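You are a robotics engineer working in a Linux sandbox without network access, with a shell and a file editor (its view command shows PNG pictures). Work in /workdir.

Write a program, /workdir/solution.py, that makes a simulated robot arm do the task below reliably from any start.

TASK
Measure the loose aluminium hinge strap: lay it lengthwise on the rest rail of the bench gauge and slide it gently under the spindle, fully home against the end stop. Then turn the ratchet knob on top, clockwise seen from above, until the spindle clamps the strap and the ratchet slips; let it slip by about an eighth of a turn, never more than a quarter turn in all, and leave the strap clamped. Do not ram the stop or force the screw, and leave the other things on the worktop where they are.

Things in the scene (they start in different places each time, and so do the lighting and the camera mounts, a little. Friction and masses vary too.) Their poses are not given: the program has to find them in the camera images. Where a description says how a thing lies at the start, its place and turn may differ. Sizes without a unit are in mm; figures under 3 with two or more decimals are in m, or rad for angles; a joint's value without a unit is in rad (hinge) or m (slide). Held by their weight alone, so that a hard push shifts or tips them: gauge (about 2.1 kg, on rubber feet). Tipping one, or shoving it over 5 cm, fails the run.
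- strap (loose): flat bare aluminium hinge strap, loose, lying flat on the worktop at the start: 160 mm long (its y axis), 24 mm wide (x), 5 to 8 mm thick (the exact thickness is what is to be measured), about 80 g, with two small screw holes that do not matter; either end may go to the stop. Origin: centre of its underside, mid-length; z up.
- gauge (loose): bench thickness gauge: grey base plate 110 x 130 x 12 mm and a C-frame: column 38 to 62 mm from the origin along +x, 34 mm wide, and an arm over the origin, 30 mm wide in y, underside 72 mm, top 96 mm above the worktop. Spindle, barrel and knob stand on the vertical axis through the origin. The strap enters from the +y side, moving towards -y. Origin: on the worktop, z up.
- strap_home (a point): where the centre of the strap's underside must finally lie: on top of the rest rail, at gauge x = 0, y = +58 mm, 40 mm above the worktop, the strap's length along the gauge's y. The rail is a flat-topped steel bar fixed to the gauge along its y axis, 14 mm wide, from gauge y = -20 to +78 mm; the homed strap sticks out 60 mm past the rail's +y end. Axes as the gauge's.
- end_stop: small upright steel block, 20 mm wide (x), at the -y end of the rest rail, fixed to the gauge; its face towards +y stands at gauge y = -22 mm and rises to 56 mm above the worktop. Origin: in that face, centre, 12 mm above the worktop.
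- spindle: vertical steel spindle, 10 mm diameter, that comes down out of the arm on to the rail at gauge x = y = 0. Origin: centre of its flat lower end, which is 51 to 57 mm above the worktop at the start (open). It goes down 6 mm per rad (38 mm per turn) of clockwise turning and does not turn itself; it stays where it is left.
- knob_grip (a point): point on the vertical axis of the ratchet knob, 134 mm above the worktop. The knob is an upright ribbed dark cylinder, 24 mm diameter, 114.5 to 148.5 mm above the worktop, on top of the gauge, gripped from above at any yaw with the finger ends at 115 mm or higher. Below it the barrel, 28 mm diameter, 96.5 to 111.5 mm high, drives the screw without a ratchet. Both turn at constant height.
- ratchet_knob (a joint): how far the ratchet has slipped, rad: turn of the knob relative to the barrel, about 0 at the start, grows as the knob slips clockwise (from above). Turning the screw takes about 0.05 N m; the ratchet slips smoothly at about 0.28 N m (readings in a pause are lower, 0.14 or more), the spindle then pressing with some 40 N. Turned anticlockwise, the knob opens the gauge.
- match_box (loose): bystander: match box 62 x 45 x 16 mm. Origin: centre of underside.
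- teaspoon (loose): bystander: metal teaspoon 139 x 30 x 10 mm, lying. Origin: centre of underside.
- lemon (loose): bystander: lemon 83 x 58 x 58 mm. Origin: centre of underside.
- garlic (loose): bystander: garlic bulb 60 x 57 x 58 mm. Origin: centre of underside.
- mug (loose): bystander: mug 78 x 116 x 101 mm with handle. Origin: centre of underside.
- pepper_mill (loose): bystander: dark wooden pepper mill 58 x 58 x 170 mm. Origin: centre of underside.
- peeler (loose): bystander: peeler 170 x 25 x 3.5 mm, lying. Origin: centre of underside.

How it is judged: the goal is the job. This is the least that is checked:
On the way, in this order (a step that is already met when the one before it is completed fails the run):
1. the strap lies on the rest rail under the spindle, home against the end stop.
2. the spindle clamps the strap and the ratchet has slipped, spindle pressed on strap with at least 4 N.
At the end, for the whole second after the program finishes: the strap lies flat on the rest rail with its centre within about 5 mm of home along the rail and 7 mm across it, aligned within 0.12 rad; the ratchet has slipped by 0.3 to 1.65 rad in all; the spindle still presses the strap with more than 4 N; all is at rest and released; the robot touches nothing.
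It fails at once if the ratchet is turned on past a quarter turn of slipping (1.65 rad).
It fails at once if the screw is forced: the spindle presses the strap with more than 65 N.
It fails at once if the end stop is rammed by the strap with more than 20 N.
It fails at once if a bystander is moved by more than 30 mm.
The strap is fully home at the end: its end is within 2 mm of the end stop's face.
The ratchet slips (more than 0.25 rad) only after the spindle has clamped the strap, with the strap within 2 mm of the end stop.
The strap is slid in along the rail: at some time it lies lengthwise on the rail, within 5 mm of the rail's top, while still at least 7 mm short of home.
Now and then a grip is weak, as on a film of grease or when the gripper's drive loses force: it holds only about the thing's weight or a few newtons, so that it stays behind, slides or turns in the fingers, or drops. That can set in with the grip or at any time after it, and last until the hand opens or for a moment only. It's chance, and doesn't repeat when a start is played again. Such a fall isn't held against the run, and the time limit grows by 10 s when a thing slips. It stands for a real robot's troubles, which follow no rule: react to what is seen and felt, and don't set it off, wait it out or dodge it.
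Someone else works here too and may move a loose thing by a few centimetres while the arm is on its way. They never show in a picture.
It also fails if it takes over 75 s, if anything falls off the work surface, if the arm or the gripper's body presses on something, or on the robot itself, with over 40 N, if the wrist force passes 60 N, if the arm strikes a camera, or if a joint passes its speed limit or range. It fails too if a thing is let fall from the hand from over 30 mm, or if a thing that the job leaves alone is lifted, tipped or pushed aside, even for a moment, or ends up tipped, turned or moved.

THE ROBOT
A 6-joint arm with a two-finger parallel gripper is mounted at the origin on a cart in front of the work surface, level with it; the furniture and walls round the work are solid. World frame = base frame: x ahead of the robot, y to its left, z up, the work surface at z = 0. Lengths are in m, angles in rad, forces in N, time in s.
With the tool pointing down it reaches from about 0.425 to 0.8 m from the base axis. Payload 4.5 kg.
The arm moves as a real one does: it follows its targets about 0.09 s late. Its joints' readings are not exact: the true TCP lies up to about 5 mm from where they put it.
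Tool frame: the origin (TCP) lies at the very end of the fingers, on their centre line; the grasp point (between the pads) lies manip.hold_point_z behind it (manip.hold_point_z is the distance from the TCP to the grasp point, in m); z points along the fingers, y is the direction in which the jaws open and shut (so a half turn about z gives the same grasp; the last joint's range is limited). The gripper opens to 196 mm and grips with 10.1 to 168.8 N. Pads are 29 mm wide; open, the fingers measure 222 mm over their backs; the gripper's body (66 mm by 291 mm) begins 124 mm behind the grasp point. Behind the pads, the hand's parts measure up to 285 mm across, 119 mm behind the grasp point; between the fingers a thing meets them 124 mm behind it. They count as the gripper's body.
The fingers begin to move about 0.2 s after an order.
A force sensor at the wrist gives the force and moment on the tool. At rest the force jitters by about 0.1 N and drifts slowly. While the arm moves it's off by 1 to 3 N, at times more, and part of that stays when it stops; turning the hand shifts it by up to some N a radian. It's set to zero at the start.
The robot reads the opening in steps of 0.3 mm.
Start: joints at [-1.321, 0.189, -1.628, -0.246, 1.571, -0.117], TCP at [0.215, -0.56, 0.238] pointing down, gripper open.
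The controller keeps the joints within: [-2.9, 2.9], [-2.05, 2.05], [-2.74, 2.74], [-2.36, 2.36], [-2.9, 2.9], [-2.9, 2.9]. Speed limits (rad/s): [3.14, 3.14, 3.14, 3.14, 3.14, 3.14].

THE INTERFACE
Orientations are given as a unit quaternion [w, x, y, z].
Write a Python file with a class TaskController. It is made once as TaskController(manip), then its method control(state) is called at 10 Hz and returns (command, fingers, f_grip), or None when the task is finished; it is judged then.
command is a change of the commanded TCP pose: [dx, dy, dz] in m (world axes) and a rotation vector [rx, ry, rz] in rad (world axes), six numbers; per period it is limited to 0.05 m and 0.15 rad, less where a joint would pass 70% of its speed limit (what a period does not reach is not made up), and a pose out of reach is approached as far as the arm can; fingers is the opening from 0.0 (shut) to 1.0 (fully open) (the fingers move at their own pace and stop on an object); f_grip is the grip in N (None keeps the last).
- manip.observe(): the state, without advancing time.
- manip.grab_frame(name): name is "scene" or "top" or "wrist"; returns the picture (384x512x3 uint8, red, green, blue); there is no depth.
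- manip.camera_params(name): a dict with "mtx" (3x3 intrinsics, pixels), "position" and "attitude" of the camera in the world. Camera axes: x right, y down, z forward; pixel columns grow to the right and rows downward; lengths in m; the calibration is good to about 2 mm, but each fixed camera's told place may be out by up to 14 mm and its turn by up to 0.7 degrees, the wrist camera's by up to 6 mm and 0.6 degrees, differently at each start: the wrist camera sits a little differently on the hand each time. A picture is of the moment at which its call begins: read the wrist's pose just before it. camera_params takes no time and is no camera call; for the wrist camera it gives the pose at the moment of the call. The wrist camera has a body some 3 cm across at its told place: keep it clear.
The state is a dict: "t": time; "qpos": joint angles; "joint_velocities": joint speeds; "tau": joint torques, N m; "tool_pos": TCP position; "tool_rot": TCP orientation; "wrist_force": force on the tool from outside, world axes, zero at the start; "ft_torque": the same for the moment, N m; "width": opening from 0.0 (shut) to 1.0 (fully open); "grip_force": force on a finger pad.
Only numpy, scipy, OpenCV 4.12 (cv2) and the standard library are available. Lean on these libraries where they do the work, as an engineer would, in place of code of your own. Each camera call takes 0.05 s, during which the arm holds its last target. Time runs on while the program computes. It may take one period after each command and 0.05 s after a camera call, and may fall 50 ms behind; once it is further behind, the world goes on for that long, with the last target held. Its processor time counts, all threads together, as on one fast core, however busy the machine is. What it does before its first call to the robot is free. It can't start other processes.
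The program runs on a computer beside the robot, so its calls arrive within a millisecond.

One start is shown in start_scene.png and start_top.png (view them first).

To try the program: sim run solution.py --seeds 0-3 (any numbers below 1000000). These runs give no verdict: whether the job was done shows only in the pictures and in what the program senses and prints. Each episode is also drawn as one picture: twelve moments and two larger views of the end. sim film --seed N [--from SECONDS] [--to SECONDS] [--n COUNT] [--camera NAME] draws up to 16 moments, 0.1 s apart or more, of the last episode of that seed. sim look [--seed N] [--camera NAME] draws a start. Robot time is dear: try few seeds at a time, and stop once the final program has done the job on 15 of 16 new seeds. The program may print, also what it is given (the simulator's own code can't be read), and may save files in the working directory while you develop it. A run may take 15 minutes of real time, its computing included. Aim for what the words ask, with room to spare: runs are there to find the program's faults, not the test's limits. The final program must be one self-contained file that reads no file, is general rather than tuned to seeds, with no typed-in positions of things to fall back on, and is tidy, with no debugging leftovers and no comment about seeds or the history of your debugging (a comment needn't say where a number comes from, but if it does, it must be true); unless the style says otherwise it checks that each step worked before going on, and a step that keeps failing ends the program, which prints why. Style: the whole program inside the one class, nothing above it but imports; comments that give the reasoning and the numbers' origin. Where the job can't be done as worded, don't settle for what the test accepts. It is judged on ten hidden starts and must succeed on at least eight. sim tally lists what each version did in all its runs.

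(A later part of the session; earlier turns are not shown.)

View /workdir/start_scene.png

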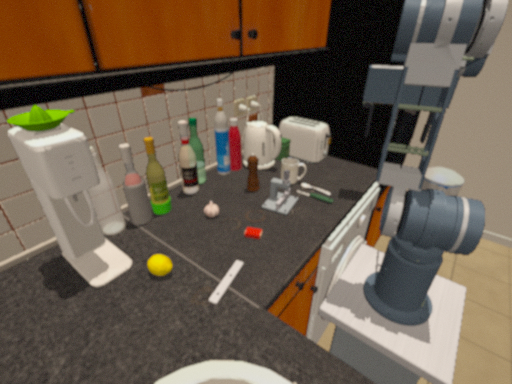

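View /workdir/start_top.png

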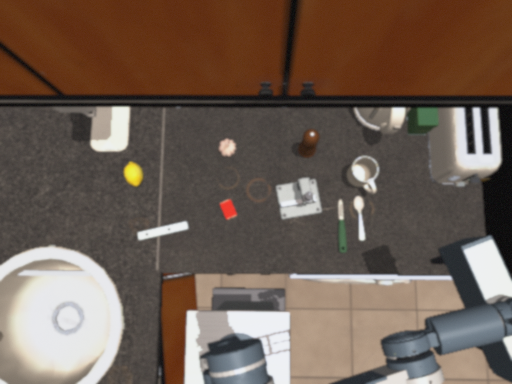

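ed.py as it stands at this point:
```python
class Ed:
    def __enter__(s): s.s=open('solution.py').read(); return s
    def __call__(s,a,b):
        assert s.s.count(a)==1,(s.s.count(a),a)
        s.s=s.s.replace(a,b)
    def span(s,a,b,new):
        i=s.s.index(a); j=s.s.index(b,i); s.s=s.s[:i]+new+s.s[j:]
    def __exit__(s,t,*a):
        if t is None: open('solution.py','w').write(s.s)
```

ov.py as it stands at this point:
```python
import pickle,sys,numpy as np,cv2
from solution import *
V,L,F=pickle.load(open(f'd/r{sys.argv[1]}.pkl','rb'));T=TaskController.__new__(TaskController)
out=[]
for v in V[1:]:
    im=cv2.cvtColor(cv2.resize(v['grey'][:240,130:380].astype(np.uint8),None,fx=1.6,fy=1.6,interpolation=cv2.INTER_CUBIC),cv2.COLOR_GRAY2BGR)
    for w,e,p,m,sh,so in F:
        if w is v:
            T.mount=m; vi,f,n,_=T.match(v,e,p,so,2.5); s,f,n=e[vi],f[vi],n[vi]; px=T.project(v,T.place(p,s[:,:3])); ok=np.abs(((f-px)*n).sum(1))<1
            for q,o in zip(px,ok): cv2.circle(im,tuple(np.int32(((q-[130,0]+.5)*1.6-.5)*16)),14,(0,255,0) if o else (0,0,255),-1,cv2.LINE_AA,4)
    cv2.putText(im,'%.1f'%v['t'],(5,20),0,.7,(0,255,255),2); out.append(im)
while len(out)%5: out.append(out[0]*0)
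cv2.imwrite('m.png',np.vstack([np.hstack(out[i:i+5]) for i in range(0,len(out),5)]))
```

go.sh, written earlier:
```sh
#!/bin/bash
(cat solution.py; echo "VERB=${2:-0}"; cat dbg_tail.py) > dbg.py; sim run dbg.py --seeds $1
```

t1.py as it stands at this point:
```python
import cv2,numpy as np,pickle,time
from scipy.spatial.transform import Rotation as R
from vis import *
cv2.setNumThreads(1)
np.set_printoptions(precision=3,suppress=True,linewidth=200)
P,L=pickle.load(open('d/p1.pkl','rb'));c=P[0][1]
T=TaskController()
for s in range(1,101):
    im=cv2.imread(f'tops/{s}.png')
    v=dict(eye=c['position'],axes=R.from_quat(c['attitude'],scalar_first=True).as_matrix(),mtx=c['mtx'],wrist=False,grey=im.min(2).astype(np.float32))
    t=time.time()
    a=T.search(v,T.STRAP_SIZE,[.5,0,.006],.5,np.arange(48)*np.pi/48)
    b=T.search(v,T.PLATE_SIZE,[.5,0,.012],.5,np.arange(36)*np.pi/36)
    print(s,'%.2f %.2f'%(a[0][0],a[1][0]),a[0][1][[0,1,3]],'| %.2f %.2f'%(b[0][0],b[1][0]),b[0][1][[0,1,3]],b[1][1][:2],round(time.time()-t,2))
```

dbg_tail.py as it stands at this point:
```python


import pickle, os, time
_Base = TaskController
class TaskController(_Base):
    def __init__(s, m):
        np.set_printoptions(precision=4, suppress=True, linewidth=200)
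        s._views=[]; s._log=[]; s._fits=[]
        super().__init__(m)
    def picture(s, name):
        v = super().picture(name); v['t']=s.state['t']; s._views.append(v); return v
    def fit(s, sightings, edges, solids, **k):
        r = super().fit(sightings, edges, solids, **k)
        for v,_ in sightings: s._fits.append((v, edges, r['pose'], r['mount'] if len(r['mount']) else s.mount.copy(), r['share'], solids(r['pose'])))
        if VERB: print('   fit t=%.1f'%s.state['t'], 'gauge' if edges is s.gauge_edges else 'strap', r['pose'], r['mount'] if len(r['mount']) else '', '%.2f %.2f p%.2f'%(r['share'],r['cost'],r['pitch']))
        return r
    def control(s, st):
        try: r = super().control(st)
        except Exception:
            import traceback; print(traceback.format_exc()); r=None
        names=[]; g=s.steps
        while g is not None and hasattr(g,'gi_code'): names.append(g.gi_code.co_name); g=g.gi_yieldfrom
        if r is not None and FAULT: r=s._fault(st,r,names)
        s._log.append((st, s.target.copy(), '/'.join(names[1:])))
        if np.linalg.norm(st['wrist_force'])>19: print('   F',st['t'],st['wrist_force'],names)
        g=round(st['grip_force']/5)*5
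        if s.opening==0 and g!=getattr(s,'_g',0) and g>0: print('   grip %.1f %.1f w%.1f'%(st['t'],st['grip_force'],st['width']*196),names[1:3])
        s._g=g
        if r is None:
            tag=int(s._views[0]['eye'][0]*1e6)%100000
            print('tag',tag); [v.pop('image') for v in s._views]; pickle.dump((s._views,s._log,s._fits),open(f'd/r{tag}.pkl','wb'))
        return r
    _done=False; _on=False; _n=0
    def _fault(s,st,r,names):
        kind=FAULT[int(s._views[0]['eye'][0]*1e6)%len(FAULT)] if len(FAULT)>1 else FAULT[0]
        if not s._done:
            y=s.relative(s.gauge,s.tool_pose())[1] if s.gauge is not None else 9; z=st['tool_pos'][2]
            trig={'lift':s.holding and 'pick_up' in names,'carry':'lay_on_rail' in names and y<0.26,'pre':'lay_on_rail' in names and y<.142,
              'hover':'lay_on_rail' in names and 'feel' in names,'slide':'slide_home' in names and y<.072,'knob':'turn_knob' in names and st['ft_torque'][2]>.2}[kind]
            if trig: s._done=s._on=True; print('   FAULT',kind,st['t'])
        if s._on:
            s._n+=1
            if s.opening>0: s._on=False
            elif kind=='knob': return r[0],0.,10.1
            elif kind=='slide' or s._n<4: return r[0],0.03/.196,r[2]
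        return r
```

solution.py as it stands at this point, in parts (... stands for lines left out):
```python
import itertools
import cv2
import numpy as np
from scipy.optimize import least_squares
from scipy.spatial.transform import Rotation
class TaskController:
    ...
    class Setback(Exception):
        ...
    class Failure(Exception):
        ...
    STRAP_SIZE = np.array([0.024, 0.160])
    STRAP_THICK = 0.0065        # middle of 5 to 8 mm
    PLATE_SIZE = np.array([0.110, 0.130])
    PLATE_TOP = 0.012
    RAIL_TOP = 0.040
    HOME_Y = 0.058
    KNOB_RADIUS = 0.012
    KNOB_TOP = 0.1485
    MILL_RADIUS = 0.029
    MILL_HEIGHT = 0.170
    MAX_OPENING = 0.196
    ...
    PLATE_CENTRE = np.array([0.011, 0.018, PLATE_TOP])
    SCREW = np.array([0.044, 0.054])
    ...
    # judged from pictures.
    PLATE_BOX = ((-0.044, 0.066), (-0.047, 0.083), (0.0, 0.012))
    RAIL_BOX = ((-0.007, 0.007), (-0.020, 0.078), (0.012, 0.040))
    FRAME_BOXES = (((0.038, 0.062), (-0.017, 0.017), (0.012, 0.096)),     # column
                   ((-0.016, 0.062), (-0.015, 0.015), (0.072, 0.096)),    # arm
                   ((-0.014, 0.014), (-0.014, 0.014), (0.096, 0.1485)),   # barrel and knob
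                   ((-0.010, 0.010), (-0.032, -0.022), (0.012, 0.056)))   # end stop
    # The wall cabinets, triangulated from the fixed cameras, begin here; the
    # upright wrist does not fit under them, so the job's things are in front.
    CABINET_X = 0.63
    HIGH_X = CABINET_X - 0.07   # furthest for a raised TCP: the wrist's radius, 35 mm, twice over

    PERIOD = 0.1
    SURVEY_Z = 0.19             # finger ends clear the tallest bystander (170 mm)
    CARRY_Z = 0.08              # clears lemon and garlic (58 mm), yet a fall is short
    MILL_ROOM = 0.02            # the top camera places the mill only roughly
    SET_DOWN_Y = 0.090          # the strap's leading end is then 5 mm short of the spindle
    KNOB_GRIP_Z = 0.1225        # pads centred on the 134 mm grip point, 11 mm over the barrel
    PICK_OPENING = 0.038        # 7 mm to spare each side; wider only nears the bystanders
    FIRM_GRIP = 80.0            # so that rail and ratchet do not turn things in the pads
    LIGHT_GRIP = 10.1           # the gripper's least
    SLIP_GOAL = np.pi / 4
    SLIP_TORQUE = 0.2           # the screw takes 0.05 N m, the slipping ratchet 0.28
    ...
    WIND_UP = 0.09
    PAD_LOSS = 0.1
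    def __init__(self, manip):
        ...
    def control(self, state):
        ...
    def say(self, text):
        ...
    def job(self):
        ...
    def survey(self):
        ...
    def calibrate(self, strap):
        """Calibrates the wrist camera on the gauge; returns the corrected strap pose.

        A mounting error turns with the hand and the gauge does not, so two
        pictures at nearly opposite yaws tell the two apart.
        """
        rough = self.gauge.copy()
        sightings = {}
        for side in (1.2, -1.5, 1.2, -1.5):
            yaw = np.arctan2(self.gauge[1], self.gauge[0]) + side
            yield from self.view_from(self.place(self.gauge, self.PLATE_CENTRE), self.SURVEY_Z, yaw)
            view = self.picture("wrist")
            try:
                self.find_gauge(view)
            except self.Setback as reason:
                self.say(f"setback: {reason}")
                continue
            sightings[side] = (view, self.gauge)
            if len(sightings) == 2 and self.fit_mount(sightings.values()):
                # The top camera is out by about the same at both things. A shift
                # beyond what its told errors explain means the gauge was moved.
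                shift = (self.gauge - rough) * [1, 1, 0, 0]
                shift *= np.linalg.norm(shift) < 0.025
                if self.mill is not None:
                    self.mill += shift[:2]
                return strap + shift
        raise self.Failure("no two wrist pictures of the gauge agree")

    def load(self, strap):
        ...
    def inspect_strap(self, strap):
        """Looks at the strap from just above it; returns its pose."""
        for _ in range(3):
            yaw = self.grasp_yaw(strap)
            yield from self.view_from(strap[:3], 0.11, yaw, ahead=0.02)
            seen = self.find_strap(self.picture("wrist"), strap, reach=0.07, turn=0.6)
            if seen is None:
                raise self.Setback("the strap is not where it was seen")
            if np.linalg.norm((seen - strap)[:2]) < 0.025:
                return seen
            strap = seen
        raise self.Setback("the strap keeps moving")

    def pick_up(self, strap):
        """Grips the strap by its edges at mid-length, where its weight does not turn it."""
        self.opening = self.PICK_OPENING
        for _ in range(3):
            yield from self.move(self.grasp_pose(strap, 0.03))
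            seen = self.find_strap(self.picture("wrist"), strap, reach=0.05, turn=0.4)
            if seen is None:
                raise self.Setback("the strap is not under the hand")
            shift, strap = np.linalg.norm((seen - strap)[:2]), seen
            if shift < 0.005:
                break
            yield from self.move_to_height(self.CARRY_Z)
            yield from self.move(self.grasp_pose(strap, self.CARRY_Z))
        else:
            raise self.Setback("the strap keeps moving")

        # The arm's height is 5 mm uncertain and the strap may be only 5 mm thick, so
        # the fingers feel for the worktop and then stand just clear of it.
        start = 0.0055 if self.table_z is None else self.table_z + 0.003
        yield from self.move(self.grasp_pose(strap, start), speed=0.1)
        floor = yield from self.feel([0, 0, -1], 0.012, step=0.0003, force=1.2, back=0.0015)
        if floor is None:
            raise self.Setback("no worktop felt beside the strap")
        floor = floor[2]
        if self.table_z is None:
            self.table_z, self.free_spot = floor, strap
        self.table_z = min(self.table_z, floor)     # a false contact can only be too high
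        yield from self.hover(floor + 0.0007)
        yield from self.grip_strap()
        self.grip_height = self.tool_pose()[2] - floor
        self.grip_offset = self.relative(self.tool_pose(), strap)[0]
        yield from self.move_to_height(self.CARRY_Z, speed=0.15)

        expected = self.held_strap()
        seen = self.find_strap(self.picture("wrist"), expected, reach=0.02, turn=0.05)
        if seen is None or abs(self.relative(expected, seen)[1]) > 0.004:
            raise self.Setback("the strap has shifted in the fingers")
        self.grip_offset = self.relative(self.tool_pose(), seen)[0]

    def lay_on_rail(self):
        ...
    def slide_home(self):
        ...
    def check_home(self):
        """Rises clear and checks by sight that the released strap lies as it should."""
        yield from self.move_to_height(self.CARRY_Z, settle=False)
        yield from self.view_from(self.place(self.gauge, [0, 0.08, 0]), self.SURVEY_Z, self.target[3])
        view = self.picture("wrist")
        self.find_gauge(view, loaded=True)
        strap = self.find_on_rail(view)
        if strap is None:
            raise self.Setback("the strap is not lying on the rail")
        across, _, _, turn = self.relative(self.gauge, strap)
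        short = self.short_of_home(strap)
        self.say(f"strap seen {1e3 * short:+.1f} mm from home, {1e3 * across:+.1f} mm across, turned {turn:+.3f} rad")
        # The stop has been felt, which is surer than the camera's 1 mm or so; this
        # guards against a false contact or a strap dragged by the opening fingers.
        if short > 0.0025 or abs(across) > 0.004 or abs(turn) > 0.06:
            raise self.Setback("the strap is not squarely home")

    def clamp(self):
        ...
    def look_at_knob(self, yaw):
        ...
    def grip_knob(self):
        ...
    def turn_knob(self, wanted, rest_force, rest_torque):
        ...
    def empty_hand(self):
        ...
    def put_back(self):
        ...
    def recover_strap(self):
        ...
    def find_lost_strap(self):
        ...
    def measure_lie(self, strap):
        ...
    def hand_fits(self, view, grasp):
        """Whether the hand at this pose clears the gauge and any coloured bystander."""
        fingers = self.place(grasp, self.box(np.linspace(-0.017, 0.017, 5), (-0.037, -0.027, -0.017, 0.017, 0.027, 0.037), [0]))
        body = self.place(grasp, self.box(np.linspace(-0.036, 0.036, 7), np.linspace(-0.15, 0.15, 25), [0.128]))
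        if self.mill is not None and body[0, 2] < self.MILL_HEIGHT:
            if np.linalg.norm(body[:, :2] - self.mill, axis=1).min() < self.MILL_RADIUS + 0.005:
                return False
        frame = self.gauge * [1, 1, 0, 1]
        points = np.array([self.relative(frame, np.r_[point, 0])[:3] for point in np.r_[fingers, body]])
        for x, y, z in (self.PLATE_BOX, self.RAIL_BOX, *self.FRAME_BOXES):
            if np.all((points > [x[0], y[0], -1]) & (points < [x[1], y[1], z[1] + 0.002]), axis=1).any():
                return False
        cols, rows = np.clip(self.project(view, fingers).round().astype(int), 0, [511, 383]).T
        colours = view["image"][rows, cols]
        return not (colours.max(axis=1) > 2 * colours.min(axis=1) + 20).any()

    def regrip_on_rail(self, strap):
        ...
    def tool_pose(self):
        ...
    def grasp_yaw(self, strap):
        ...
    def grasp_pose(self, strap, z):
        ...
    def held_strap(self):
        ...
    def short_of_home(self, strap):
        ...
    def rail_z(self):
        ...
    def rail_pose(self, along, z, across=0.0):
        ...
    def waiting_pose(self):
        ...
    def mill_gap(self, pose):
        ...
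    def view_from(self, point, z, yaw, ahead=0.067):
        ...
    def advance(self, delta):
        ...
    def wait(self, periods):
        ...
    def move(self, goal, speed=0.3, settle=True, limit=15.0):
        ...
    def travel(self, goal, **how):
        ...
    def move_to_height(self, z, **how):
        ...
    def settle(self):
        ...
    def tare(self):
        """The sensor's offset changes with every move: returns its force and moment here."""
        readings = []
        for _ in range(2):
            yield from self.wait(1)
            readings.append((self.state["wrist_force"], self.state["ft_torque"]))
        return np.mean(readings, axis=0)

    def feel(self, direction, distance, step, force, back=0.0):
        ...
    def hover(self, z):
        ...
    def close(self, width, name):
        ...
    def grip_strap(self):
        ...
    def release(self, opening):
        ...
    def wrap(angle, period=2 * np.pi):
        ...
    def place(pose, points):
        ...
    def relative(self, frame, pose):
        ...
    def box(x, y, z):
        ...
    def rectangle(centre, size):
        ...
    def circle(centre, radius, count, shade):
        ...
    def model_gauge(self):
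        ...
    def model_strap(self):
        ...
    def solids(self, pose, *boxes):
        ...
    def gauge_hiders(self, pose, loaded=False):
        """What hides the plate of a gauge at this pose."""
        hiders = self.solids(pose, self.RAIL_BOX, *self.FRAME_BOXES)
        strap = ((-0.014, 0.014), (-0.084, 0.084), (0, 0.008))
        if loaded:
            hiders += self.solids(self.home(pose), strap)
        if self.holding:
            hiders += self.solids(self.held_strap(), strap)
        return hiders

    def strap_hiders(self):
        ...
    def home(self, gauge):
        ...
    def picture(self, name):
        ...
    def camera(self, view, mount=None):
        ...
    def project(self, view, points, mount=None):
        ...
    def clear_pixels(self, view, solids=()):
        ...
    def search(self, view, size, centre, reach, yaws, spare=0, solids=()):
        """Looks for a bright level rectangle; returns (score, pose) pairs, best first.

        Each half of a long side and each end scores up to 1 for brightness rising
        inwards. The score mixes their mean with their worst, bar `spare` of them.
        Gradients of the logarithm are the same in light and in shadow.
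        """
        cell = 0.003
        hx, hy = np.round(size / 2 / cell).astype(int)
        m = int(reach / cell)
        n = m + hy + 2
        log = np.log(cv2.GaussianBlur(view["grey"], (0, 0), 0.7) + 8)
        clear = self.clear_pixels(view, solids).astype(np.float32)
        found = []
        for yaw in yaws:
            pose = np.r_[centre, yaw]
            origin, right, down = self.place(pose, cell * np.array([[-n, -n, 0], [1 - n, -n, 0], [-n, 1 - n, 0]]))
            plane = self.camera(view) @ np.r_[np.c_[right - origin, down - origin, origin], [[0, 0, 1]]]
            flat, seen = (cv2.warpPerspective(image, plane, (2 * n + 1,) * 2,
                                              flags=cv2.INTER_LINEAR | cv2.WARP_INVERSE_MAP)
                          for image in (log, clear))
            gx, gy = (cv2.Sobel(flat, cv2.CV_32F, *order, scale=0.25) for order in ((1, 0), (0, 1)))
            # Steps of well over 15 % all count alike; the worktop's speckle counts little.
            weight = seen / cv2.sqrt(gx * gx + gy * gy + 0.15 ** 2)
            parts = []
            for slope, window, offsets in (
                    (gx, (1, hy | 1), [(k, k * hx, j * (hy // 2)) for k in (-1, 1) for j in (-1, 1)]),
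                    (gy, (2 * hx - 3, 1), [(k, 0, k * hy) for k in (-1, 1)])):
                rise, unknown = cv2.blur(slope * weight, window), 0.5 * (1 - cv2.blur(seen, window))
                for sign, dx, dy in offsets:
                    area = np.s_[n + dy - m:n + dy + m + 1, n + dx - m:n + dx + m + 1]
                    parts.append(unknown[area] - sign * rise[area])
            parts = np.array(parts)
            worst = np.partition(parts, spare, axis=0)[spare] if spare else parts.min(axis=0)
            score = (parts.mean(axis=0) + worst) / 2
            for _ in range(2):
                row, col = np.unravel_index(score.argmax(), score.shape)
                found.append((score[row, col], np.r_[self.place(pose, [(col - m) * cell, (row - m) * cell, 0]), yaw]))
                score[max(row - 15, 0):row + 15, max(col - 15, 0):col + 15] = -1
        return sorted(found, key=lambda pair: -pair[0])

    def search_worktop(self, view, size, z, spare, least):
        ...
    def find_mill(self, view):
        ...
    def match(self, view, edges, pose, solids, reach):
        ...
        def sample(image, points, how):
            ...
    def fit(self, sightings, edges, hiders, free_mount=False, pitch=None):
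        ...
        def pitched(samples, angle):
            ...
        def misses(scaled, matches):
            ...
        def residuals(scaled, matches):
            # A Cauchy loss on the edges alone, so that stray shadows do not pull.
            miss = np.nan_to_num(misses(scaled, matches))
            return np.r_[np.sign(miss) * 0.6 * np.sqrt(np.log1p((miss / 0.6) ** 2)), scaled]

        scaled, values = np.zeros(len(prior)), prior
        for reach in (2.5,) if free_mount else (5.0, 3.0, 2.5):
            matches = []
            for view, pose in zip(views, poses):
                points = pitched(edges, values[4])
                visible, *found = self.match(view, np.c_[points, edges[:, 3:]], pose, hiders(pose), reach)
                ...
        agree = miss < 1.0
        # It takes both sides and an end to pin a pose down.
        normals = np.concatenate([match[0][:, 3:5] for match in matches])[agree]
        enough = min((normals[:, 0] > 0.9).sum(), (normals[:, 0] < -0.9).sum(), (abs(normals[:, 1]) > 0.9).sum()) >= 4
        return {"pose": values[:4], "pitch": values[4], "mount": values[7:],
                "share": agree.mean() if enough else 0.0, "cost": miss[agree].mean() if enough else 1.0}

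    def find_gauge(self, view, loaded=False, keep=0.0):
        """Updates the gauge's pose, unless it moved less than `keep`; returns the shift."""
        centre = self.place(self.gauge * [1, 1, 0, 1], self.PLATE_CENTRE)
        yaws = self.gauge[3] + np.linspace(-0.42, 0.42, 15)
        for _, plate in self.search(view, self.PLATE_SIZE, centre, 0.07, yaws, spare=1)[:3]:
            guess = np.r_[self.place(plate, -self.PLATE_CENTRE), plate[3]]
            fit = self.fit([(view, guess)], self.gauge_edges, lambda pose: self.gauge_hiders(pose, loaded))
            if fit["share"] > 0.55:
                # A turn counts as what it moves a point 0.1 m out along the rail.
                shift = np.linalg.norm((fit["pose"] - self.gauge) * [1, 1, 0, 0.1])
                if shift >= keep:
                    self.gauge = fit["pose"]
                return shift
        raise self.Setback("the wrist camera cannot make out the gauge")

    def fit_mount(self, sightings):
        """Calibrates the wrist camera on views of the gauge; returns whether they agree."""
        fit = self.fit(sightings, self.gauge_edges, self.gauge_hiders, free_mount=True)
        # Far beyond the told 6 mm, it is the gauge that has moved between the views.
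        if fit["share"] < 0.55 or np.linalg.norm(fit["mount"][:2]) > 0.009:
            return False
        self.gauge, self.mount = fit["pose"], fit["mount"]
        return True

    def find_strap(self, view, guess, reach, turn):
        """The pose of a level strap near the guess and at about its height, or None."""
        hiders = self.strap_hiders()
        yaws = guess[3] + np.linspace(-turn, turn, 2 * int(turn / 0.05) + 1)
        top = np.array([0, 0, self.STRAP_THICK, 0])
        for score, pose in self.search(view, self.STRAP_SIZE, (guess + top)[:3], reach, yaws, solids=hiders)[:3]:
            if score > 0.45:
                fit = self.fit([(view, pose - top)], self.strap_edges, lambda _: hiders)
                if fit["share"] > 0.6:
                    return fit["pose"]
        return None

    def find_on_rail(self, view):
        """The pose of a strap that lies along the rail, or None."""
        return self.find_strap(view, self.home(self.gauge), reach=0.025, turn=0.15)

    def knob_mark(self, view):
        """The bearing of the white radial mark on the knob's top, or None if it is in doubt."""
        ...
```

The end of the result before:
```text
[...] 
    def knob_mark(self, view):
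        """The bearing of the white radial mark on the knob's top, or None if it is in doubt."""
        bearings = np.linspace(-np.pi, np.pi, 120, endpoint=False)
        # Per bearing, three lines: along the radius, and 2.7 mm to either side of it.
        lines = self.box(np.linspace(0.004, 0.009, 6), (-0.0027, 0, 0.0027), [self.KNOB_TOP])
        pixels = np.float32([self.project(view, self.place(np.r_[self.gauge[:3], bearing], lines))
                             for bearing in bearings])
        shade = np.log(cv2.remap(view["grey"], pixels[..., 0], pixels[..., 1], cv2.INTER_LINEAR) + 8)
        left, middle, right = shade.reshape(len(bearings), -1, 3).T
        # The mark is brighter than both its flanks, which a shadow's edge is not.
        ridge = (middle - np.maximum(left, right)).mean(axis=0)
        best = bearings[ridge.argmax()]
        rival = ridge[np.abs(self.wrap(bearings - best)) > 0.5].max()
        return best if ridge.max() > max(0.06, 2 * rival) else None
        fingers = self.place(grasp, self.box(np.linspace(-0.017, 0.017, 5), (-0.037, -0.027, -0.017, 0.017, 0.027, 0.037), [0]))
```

```bash
cd /workdir; python3 - <<'E'
from ed import Ed
with Ed() as r:
    r('''        fingers = self.place(grasp, self.box(np.linspace(-0.017, 0.017, 5), (-0.037, -0.027, -0.017, 0.017, 0.027, 0.037), [0]))
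''','''        # Points over the finger ends and the body's underside, with about 3 mm to spare.
        sideways = (-0.037, -0.027, -0.017, 0.017, 0.027, 0.037)
        fingers = self.place(grasp, self.box(np.linspace(-0.017, 0.017, 5), sideways, [0]))
''')
    r("pose, hiders(pose), reach)","pose, hiders(pose), reach)")
    r("# the top camera places the mill only roughly","# the top camera places the mill only roughly")
E
sed -i 's/self.solids(self.home(pose), strap)/self.solids(self.home(pose), strap)/' solution.py
cat > t6.py <<'E'
import cv2,numpy as np,pickle
from solution import *
np.set_printoptions(precision=3,suppress=True,linewidth=200)
P,L=pickle.load(open('d/p1.pkl','rb'))
class M:
    def observe(s): return P[0][2]
    def camera_params(s,n): return P[0][1]
    def grab_frame(s,n): return s.im
m=M();o=[]
for s in range(1,101):
    m.im=cv2.imread(f'tops/{s}.png')[...,::-1];T=TaskController(m);st=T.survey();v=T.picture('top');r,g,b=cv2.split(v['image'])
    def pts(mask,z):
        mask=cv2.morphologyEx(mask.astype(np.uint8),cv2.MORPH_OPEN,np.ones((3,3)));mask[:112]=0;mask[268:]=0
        y,x=np.nonzero(mask);ray=(v['axes']@np.linalg.solve(v['mtx'],np.c_[x,y,np.ones(len(x))].T)).T
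        return v['eye']+ray*((z-v['eye'][2])/ray[:,2:])
    def gap(p,q,h):
        if not len(q): return 9
        q=T.place(np.r_[0,0,0,-p[3]],q-p[:3]);return np.linalg.norm(np.maximum(np.abs(q[:,:2])-h,0),axis=1).min()
    lem=pts((r>2*b+20)&(g>.7*r),.03);box=pts((r>3*g),.016);gar=pts((r>g*1.08)&(b>90)&(g<b*1.15),.03)
    a=T.grasp_pose(st,0);tall=np.r_[lem,gar]
    o.append([s,gap(a,lem,[.0145,.032]),gap(a,box,[.0145,.032]),gap(a,gar,[.0145,.032]),gap(T.rail_pose(.1,0),tall,[.08,.012])])
o=np.array(o)
for k in (1,2,3,4): print(o[np.argsort(o[:,k])[:4]][:,[0,k]].ravel())
E
python3 t6.py
```

```text
[81.     0.009 24.     0.015 37.     0.021 12.     0.042]
[88.     0.017 10.     0.027 20.     0.028 72.     0.031]
[64.     0.03  29.     0.033 47.     0.034 63.     0.067]
[12.     0.005  6.     0.021 87.     0.045 40.     0.046]
```

```bash
cd /workdir; sim run solution.py --seeds 81,24; sim film --seed 81 --camera wrist --from 7.5 --to 15 --n 8
```

```text
seed 81: ran (40.03 s, 1.43 s of it while the program computed)
  peaks (forces smoothed over 0.04 s; joint_speed as a share of its limit): {'wrist_N': 12.45, 'joint_speed': 0.44}
  printed:
    [20.6 s] strap on the rail, +0.3 mm from the expected height
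    [25.8 s] end stop felt, -0.2 mm from where it was seen
    [27.2 s] strap seen +1.2 mm from home, +0.7 mm across, turned -0.012 rad
    [38.7 s] hand turned 2.61 rad; ratchet slip 0.78 rad by feel, 0.69 by the mark
    [38.7 s] done: the strap is home and clamped
seed 24: ran (37.93 s, 0.98 s of it while the program computed)
  peaks (forces smoothed over 0.04 s; joint_speed as a share of its limit): {'wrist_N': 12.36, 'joint_speed': 0.44}; upsets: ['strap was moved 35 mm at 6.7 s']
  printed:
    [19.2 s] strap on the rail, +0.2 mm from the expected height
    [24.5 s] end stop felt, -0.2 mm from where it was seen
    [25.9 s] strap seen +0.7 mm from home, -0.1 mm across, turned -0.001 rad
    [36.6 s] hand turned 2.13 rad; ratchet slip 0.78 rad by feel, 0.75 by the mark
    [36.6 s] done: the strap is home and clamped
seed 24 drawn, picture: /workdir/pics/film_25_24.png
seed 81 drawn, picture: /workdir/pics/film_25_81.png
2 run
picture: /workdir/pics/part_1_81.png
```

View /workdir/pics/part_1_81.png

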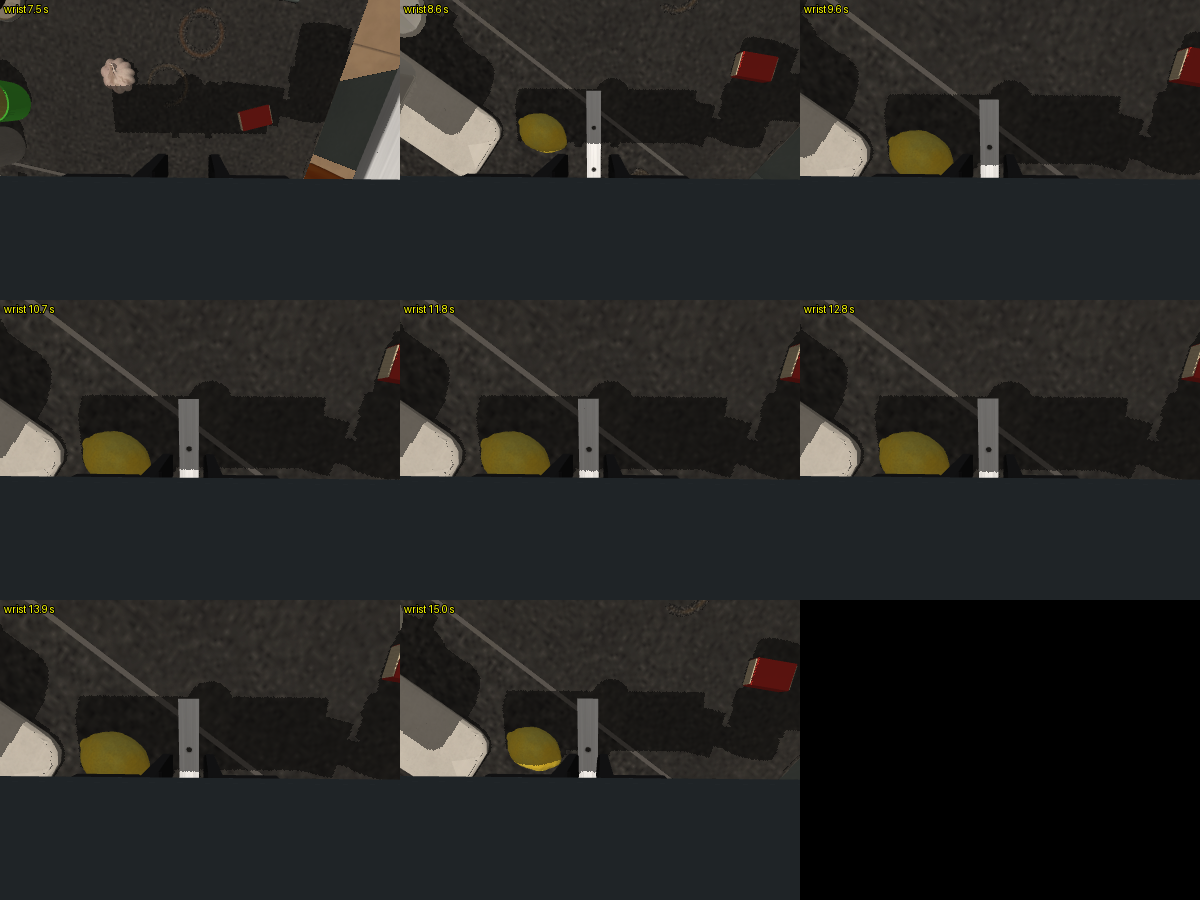

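```bash
cd /workdir; sim run solution.py --seeds 1001-1008 | grep -v drawn
```

```text
seed 1001: ran (39.37 s, 1.52 s of it while the program computed)
  peaks (forces smoothed over 0.04 s; joint_speed as a share of its limit): {'wrist_N': 9.09, 'joint_speed': 0.44}; upsets: ['strap was moved 31 mm at 7.5 s']
  printed:
    [19.9 s] strap on the rail, +0.2 mm from the expected height
    [25.1 s] end stop felt, +0.1 mm from where it was seen
    [26.5 s] strap seen +0.5 mm from home, -0.7 mm across, turned +0.010 rad
    [38.0 s] hand turned 2.73 rad; ratchet slip 0.78 rad by feel, 0.67 by the mark
    [38.0 s] done: the strap is home and clamped
seed 1002: ran (37.66 s, 1.46 s of it while the program computed)
  peaks (forces smoothed over 0.04 s; joint_speed as a share of its limit): {'wrist_N': 14.41, 'joint_speed': 0.42}
  printed:
    [19.0 s] strap on the rail, +0.0 mm from the expected height
    [24.2 s] end stop felt, -0.2 mm from where it was seen
    [25.6 s] strap seen +0.3 mm from home, +0.1 mm across, turned -0.002 rad
    [36.3 s] hand turned 2.07 rad; ratchet slip 0.78 rad by feel, 0.70 by the mark
    [36.3 s] done: the strap is home and clamped
seed 1003: ran (84.58 s, 2.58 s of it while the program computed)
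  peaks (forces smoothed over 0.04 s; joint_speed as a share of its limit): {'wrist_N': 13.27, 'joint_speed': 0.41}; upsets: ['strap was moved 34 mm at 6.8 s']
  printed:
    [17.2 s] setback: the wrist camera cannot make out the gauge
    [25.6 s] strap found 1 mm above the worktop, sloping +0.01 rad
    [34.1 s] setback: the wrist camera cannot make out the gauge
    [42.5 s] strap found 1 mm above the worktop, sloping +0.01 rad
    [51.0 s] setback: the wrist camera cannot make out the gauge
    [59.4 s] strap found 1 mm above the worktop, sloping +0.01 rad
    [64.8 s] setback: the strap has slipped out of the fingers
    [67.9 s] strap found 2 mm above the worktop, sloping +0.00 rad
    [76.4 s] setback: the wrist camera cannot make out the gauge
    [83.3 s] giving up: the strap could not be brought home in five tries
seed 1004: ran (39.12 s, 1.17 s of it while the program computed)
  peaks (forces smoothed over 0.04 s; joint_speed as a share of its limit): {'wrist_N': 14.73, 'joint_speed': 0.43}; upsets: ['strap was moved 32 mm at 7.0 s']
  printed:
    [19.4 s] strap on the rail, +0.2 mm from the expected height
    [24.6 s] end stop felt, +0.4 mm from where it was seen
    [26.0 s] strap seen +0.5 mm from home, +0.1 mm across, turned +0.009 rad
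    [37.8 s] hand turned 2.61 rad; ratchet slip 0.78 rad by feel, 0.79 by the mark
    [37.8 s] done: the strap is home and clamped
seed 1005: ran (40.62 s, 1.32 s of it while the program computed)
  peaks (forces smoothed over 0.04 s; joint_speed as a share of its limit): {'wrist_N': 14.06, 'joint_speed': 0.43}
  printed:
    [21.8 s] strap on the rail, +0.7 mm from the expected height
    [26.9 s] end stop felt, +0.5 mm from where it was seen
    [28.3 s] strap seen +1.1 mm from home, -1.3 mm across, turned +0.001 rad
    [39.3 s] hand turned 2.19 rad; ratchet slip 0.78 rad by feel, 0.78 by the mark
    [39.3 s] done: the strap is home and clamped
seed 1006: ran (39.21 s, 1.16 s of it while the program computed)
  peaks (forces smoothed over 0.04 s; joint_speed as a share of its limit): {'wrist_N': 13.95, 'joint_speed': 0.43}; upsets: ['strap was moved 27 mm at 7.0 s']
  printed:
    [20.1 s] strap on the rail, +0.5 mm from the expected height
    [25.4 s] end stop felt, -0.2 mm from where it was seen
    [26.8 s] strap seen -0.3 mm from home, +0.0 mm across, turned +0.002 rad
    [37.9 s] hand turned 2.19 rad; ratchet slip 0.78 rad by feel, 0.79 by the mark
    [37.9 s] done: the strap is home and clamped
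seed 1007: ran (39.92 s, 0.92 s of it while the program computed)
  peaks (forces smoothed over 0.04 s; joint_speed as a share of its limit): {'wrist_N': 15.48, 'joint_speed': 0.44}; upsets: ['strap was moved 19 mm at 5.6 s']
  printed:
    [20.4 s] strap on the rail, +0.6 mm from the expected height
    [25.6 s] end stop felt, +0.3 mm from where it was seen
    [26.9 s] strap seen +0.7 mm from home, +0.3 mm across, turned +0.001 rad
    [38.6 s] hand turned 2.49 rad; ratchet slip 0.78 rad by feel, 0.81 by the mark
    [38.6 s] done: the strap is home and clamped
seed 1008: ran (40.01 s, 0.81 s of it while the program computed)
  peaks (forces smoothed over 0.04 s; joint_speed as a share of its limit): {'wrist_N': 17.97, 'joint_speed': 0.45}; upsets: ['strap was moved 19 mm at 3.9 s']
  printed:
    [20.3 s] strap on the rail, +0.3 mm from the expected height
    [25.7 s] end stop felt, -0.4 mm from where it was seen
    [27.1 s] strap seen +0.4 mm from home, +0.2 mm across, turned +0.004 rad
    [38.7 s] hand turned 2.61 rad; ratchet slip 0.78 rad by feel, 0.74 by the mark
    [38.7 s] done: the strap is home and clamped
8 run
```

```bash
cd /workdir; sed -i 's/^        names=\[\]; g=s.steps/        if STOP and st["t"]>STOP: r=None\n&/' dbg_tail.py; sed -i 's/echo "VERB/echo "STOP=${4:-0}; VERB/' go.sh; ./go.sh 1003 1 "" 17.5 | tee o.txt; python3 ov.py $(awk '/tag/{print $2}' o.txt)
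```

View /workdir/m.png

```text
seed 1003: ran (18.89 s, 0.54 s of it while the program computed)
  peaks (forces smoothed over 0.04 s; joint_speed as a share of its limit): {'wrist_N': 13.49, 'joint_speed': 0.41}; upsets: ['strap was moved 34 mm at 6.1 s']
  printed:
       fit t=2.6 gauge [ 0.4464 -0.2663 -0.0022  0.1098]  0.89 0.28 p0.00
       fit t=5.5 gauge [ 0.4534 -0.2628 -0.0023  0.1059]  0.91 0.27 p0.00
       fit t=5.5 gauge [ 0.4502 -0.2654 -0.0029  0.1077] [-0.0011 -0.003  -0.0032  0.0003  0.0069  0.0016] 0.93 0.23 p0.00
       fit t=7.1 strap [ 0.4991  0.1709  0.0002 -0.181 ]  0.97 0.17 p0.00
       fit t=7.8 strap [ 0.4984  0.1711  0.0003 -0.1659]  0.98 0.27 p0.00
       fit t=8.6 strap [ 0.4985  0.1713  0.0006 -0.1669]  1.00 0.11 p0.00
       grip 12.7 80.0 w22.6 ['load', 'pick_up']
       fit t=13.8 strap [ 0.498   0.1718  0.0813 -0.1602]  1.00 0.09 p0.00
       fit t=15.6 gauge [ 0.4506 -0.2653 -0.0017  0.1061]  0.91 0.28 p0.00
       fit t=16.5 gauge [ 0.4431 -0.1971 -0.0012  0.1046]  0.40 0.21 p0.00
       fit t=16.5 gauge [ 0.4431 -0.197  -0.0012  0.1029]  0.40 0.22 p0.00
       fit t=16.5 gauge [ 0.4431 -0.197  -0.0012  0.1033]  0.40 0.22 p0.00
    [16.5 s] setback: the wrist camera cannot make out the gauge
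    tag 78546
seed 1003 drawn, picture: /workdir/pics/film_34_1003.png
1 run
```

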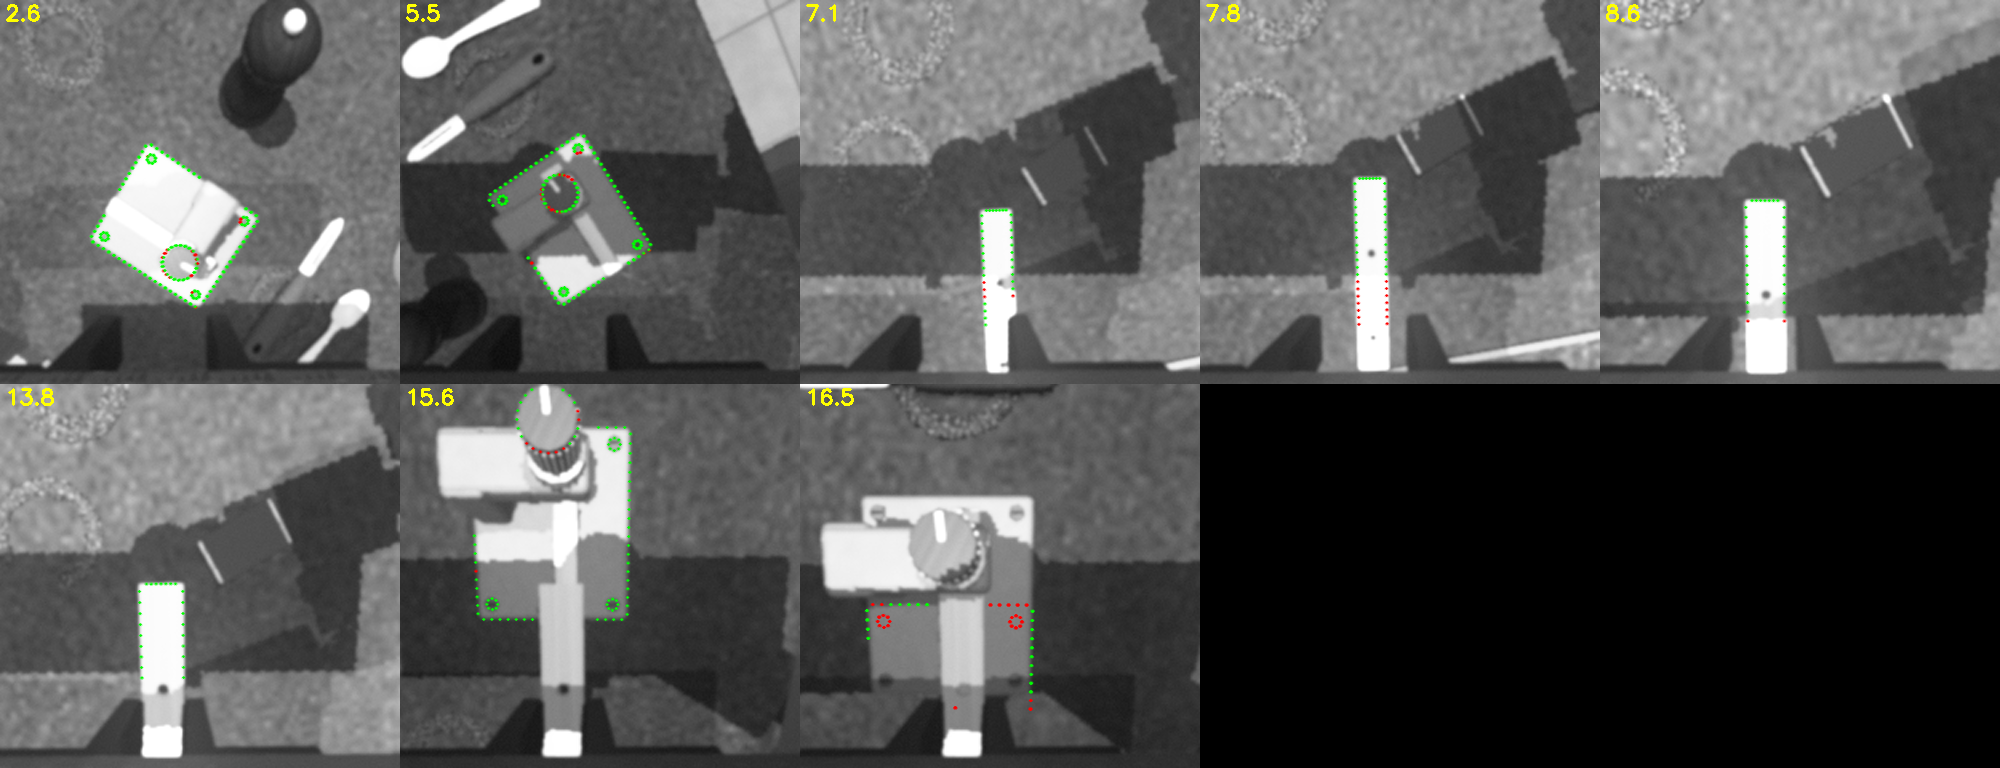

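```bash
cd /workdir; python3 - <<'E'
from ed import Ed
with Ed() as r:
    r('''        return sorted(found, key=lambda pair: -pair[0])
''','''        distinct = []
        for score, pose in sorted(found, key=lambda pair: -pair[0]):
            if all(np.linalg.norm((pose - other)[:2]) > 0.012 for _, other in distinct):
                distinct.append((score, pose))
        return distinct
''')
    r("            for _ in range(2):\n                row, col","            for _ in range(3):\n                row, col")
    r("score[max(row - 15, 0):row + 15, max(col - 15, 0):col + 15] = -1","score[max(row - 8, 0):row + 9, max(col - 8, 0):col + 9] = -1")
    r.span('        for _, plate in self.search(view, self.PLATE_SIZE, centre','    def fit_mount','''        hiders = self.solids(self.held_strap(), self.STRAP_BOX) if self.holding else []
        plates = self.search(view, self.PLATE_SIZE, centre, 0.07, yaws, spare=1, solids=hiders)
        # Shadows can mislead the search, so the last known pose is always tried too.
        guesses = [self.gauge] + [np.r_[self.place(plate, -self.PLATE_CENTRE), plate[3]] for _, plate in plates[:6]]
        pose = self.best_fit(view, guesses, self.gauge_edges, lambda pose: self.gauge_hiders(pose, loaded))
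        if pose is None:
            raise self.Setback("the wrist camera cannot make out the gauge")
        # A turn counts as what it moves a point 0.1 m out along the rail.
        shift = np.linalg.norm((pose - self.gauge) * [1, 1, 0, 0.1])
        if shift >= keep:
            self.gauge = pose
        return shift

''')
    r('''    def find_gauge(self''','''    def best_fit(self, view, guesses, edges, hiders):
        """The best pose reached from these guesses, or None. True fits mostly have shares over 0.8."""
        pose, share = None, 0.58
        for guess in guesses:
            fit = self.fit([(view, guess)], edges, hiders)
            if fit["share"] > share:
                pose, share = fit["pose"], fit["share"]
            if share > 0.8:
                break
        return pose

    def find_gauge(self''')
    r.span('        for score, pose in self.search(view, self.STRAP_SIZE, (guess','    def find_on_rail','''        found = self.search(view, self.STRAP_SIZE, (guess + top)[:3], reach, yaws, solids=hiders)
        guesses = [pose - top for score, pose in found[:4] if score > 0.45] + [guess]
        return self.best_fit(view, guesses, self.strap_edges, lambda _: hiders)

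''')
    r('''        strap = ((-0.014, 0.014), (-0.084, 0.084), (0, 0.008))
''','')
    r("self.home(pose), strap)","self.home(pose), self.STRAP_BOX)")
    r("self.held_strap(), strap)","self.held_strap(), self.STRAP_BOX)")
    r('''    # The wall cabinets, tri''','''    STRAP_BOX = ((-0.014, 0.014), (-0.084, 0.084), (0.0, 0.008))           # with a margin
    # The wall cabinets, tri''')
    r('''        view = self.picture("wrist")
        for along in''','''        view = self.picture("wrist")
        for along in''')
E
cat > t7.py <<'E'
import pickle,sys,glob,time,numpy as np,cv2
from solution import *
cv2.setNumThreads(1);np.set_printoptions(precision=4,suppress=True,linewidth=200);rng=np.random.default_rng(0)
n=bad=0;shares=[];ts=[]
for f in glob.glob('d/r*.pkl'):
    V,L,F=pickle.load(open(f,'rb'));T=TaskController.__new__(TaskController);T.gauge_edges=T.model_gauge();T.strap_edges=T.model_strap()
    T.mount=F[2][3];G=F[2][2];done=set()
    for v,e,p,m,sh,so in F[4:]:
        if id(v) in done: continue
        done.add(id(v))
        if len(e)>100:
            T.holding=v['gap']<.03;T.held_strap=lambda:v['tool']+[0,0,0,np.pi/2];T.gauge=G;loaded=not T.holding
            try: T.find_gauge(v,loaded)
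            except T.Setback: print(f,v['t'],'FAIL at prior');continue
            ref=T.gauge
            if np.linalg.norm((ref-G)[:2])>.003: print(f,v['t'],'off',ref-G)
            for k in range(4):
                a=rng.uniform(0,6.3);d=rng.uniform(.01,.04);T.gauge=ref+[d*np.cos(a),d*np.sin(a),0,rng.uniform(-.15,.15)];n+=1;t=time.time()
                try:
                    T.find_gauge(v,loaded);err=np.linalg.norm((T.gauge-ref)*[1,1,0,.1])
                    if err>.002: bad+=1;print(f,v['t'],'wrong',T.gauge-ref)
                except T.Setback: bad+=1;print(f,v['t'],'none')
                ts.append(time.time()-t)
        elif sh>.6:
            T.gauge=G
            for k in range(2):
                g=p+[*rng.uniform(-.012,.012,2),0,rng.uniform(-.04,.04)];r=T.find_strap(v,g,.05 if p[2]<.02 else .025,.15);n+=1
                if r is None or np.linalg.norm((r-p)[:2])>.002: bad+=1;print(f,v['t'],'strap',None if r is None else r-p)
print(n,bad,np.mean(ts),max(ts))
E
python3 t7.py
```

```text
d/r83643.pkl 26.7417 strap None
d/r83643.pkl 26.7417 strap None
d/r85323.pkl 20.0583 strap None
d/r85323.pkl 20.0583 strap None
608 4 0.22046466131468076 0.7949483394622803
```

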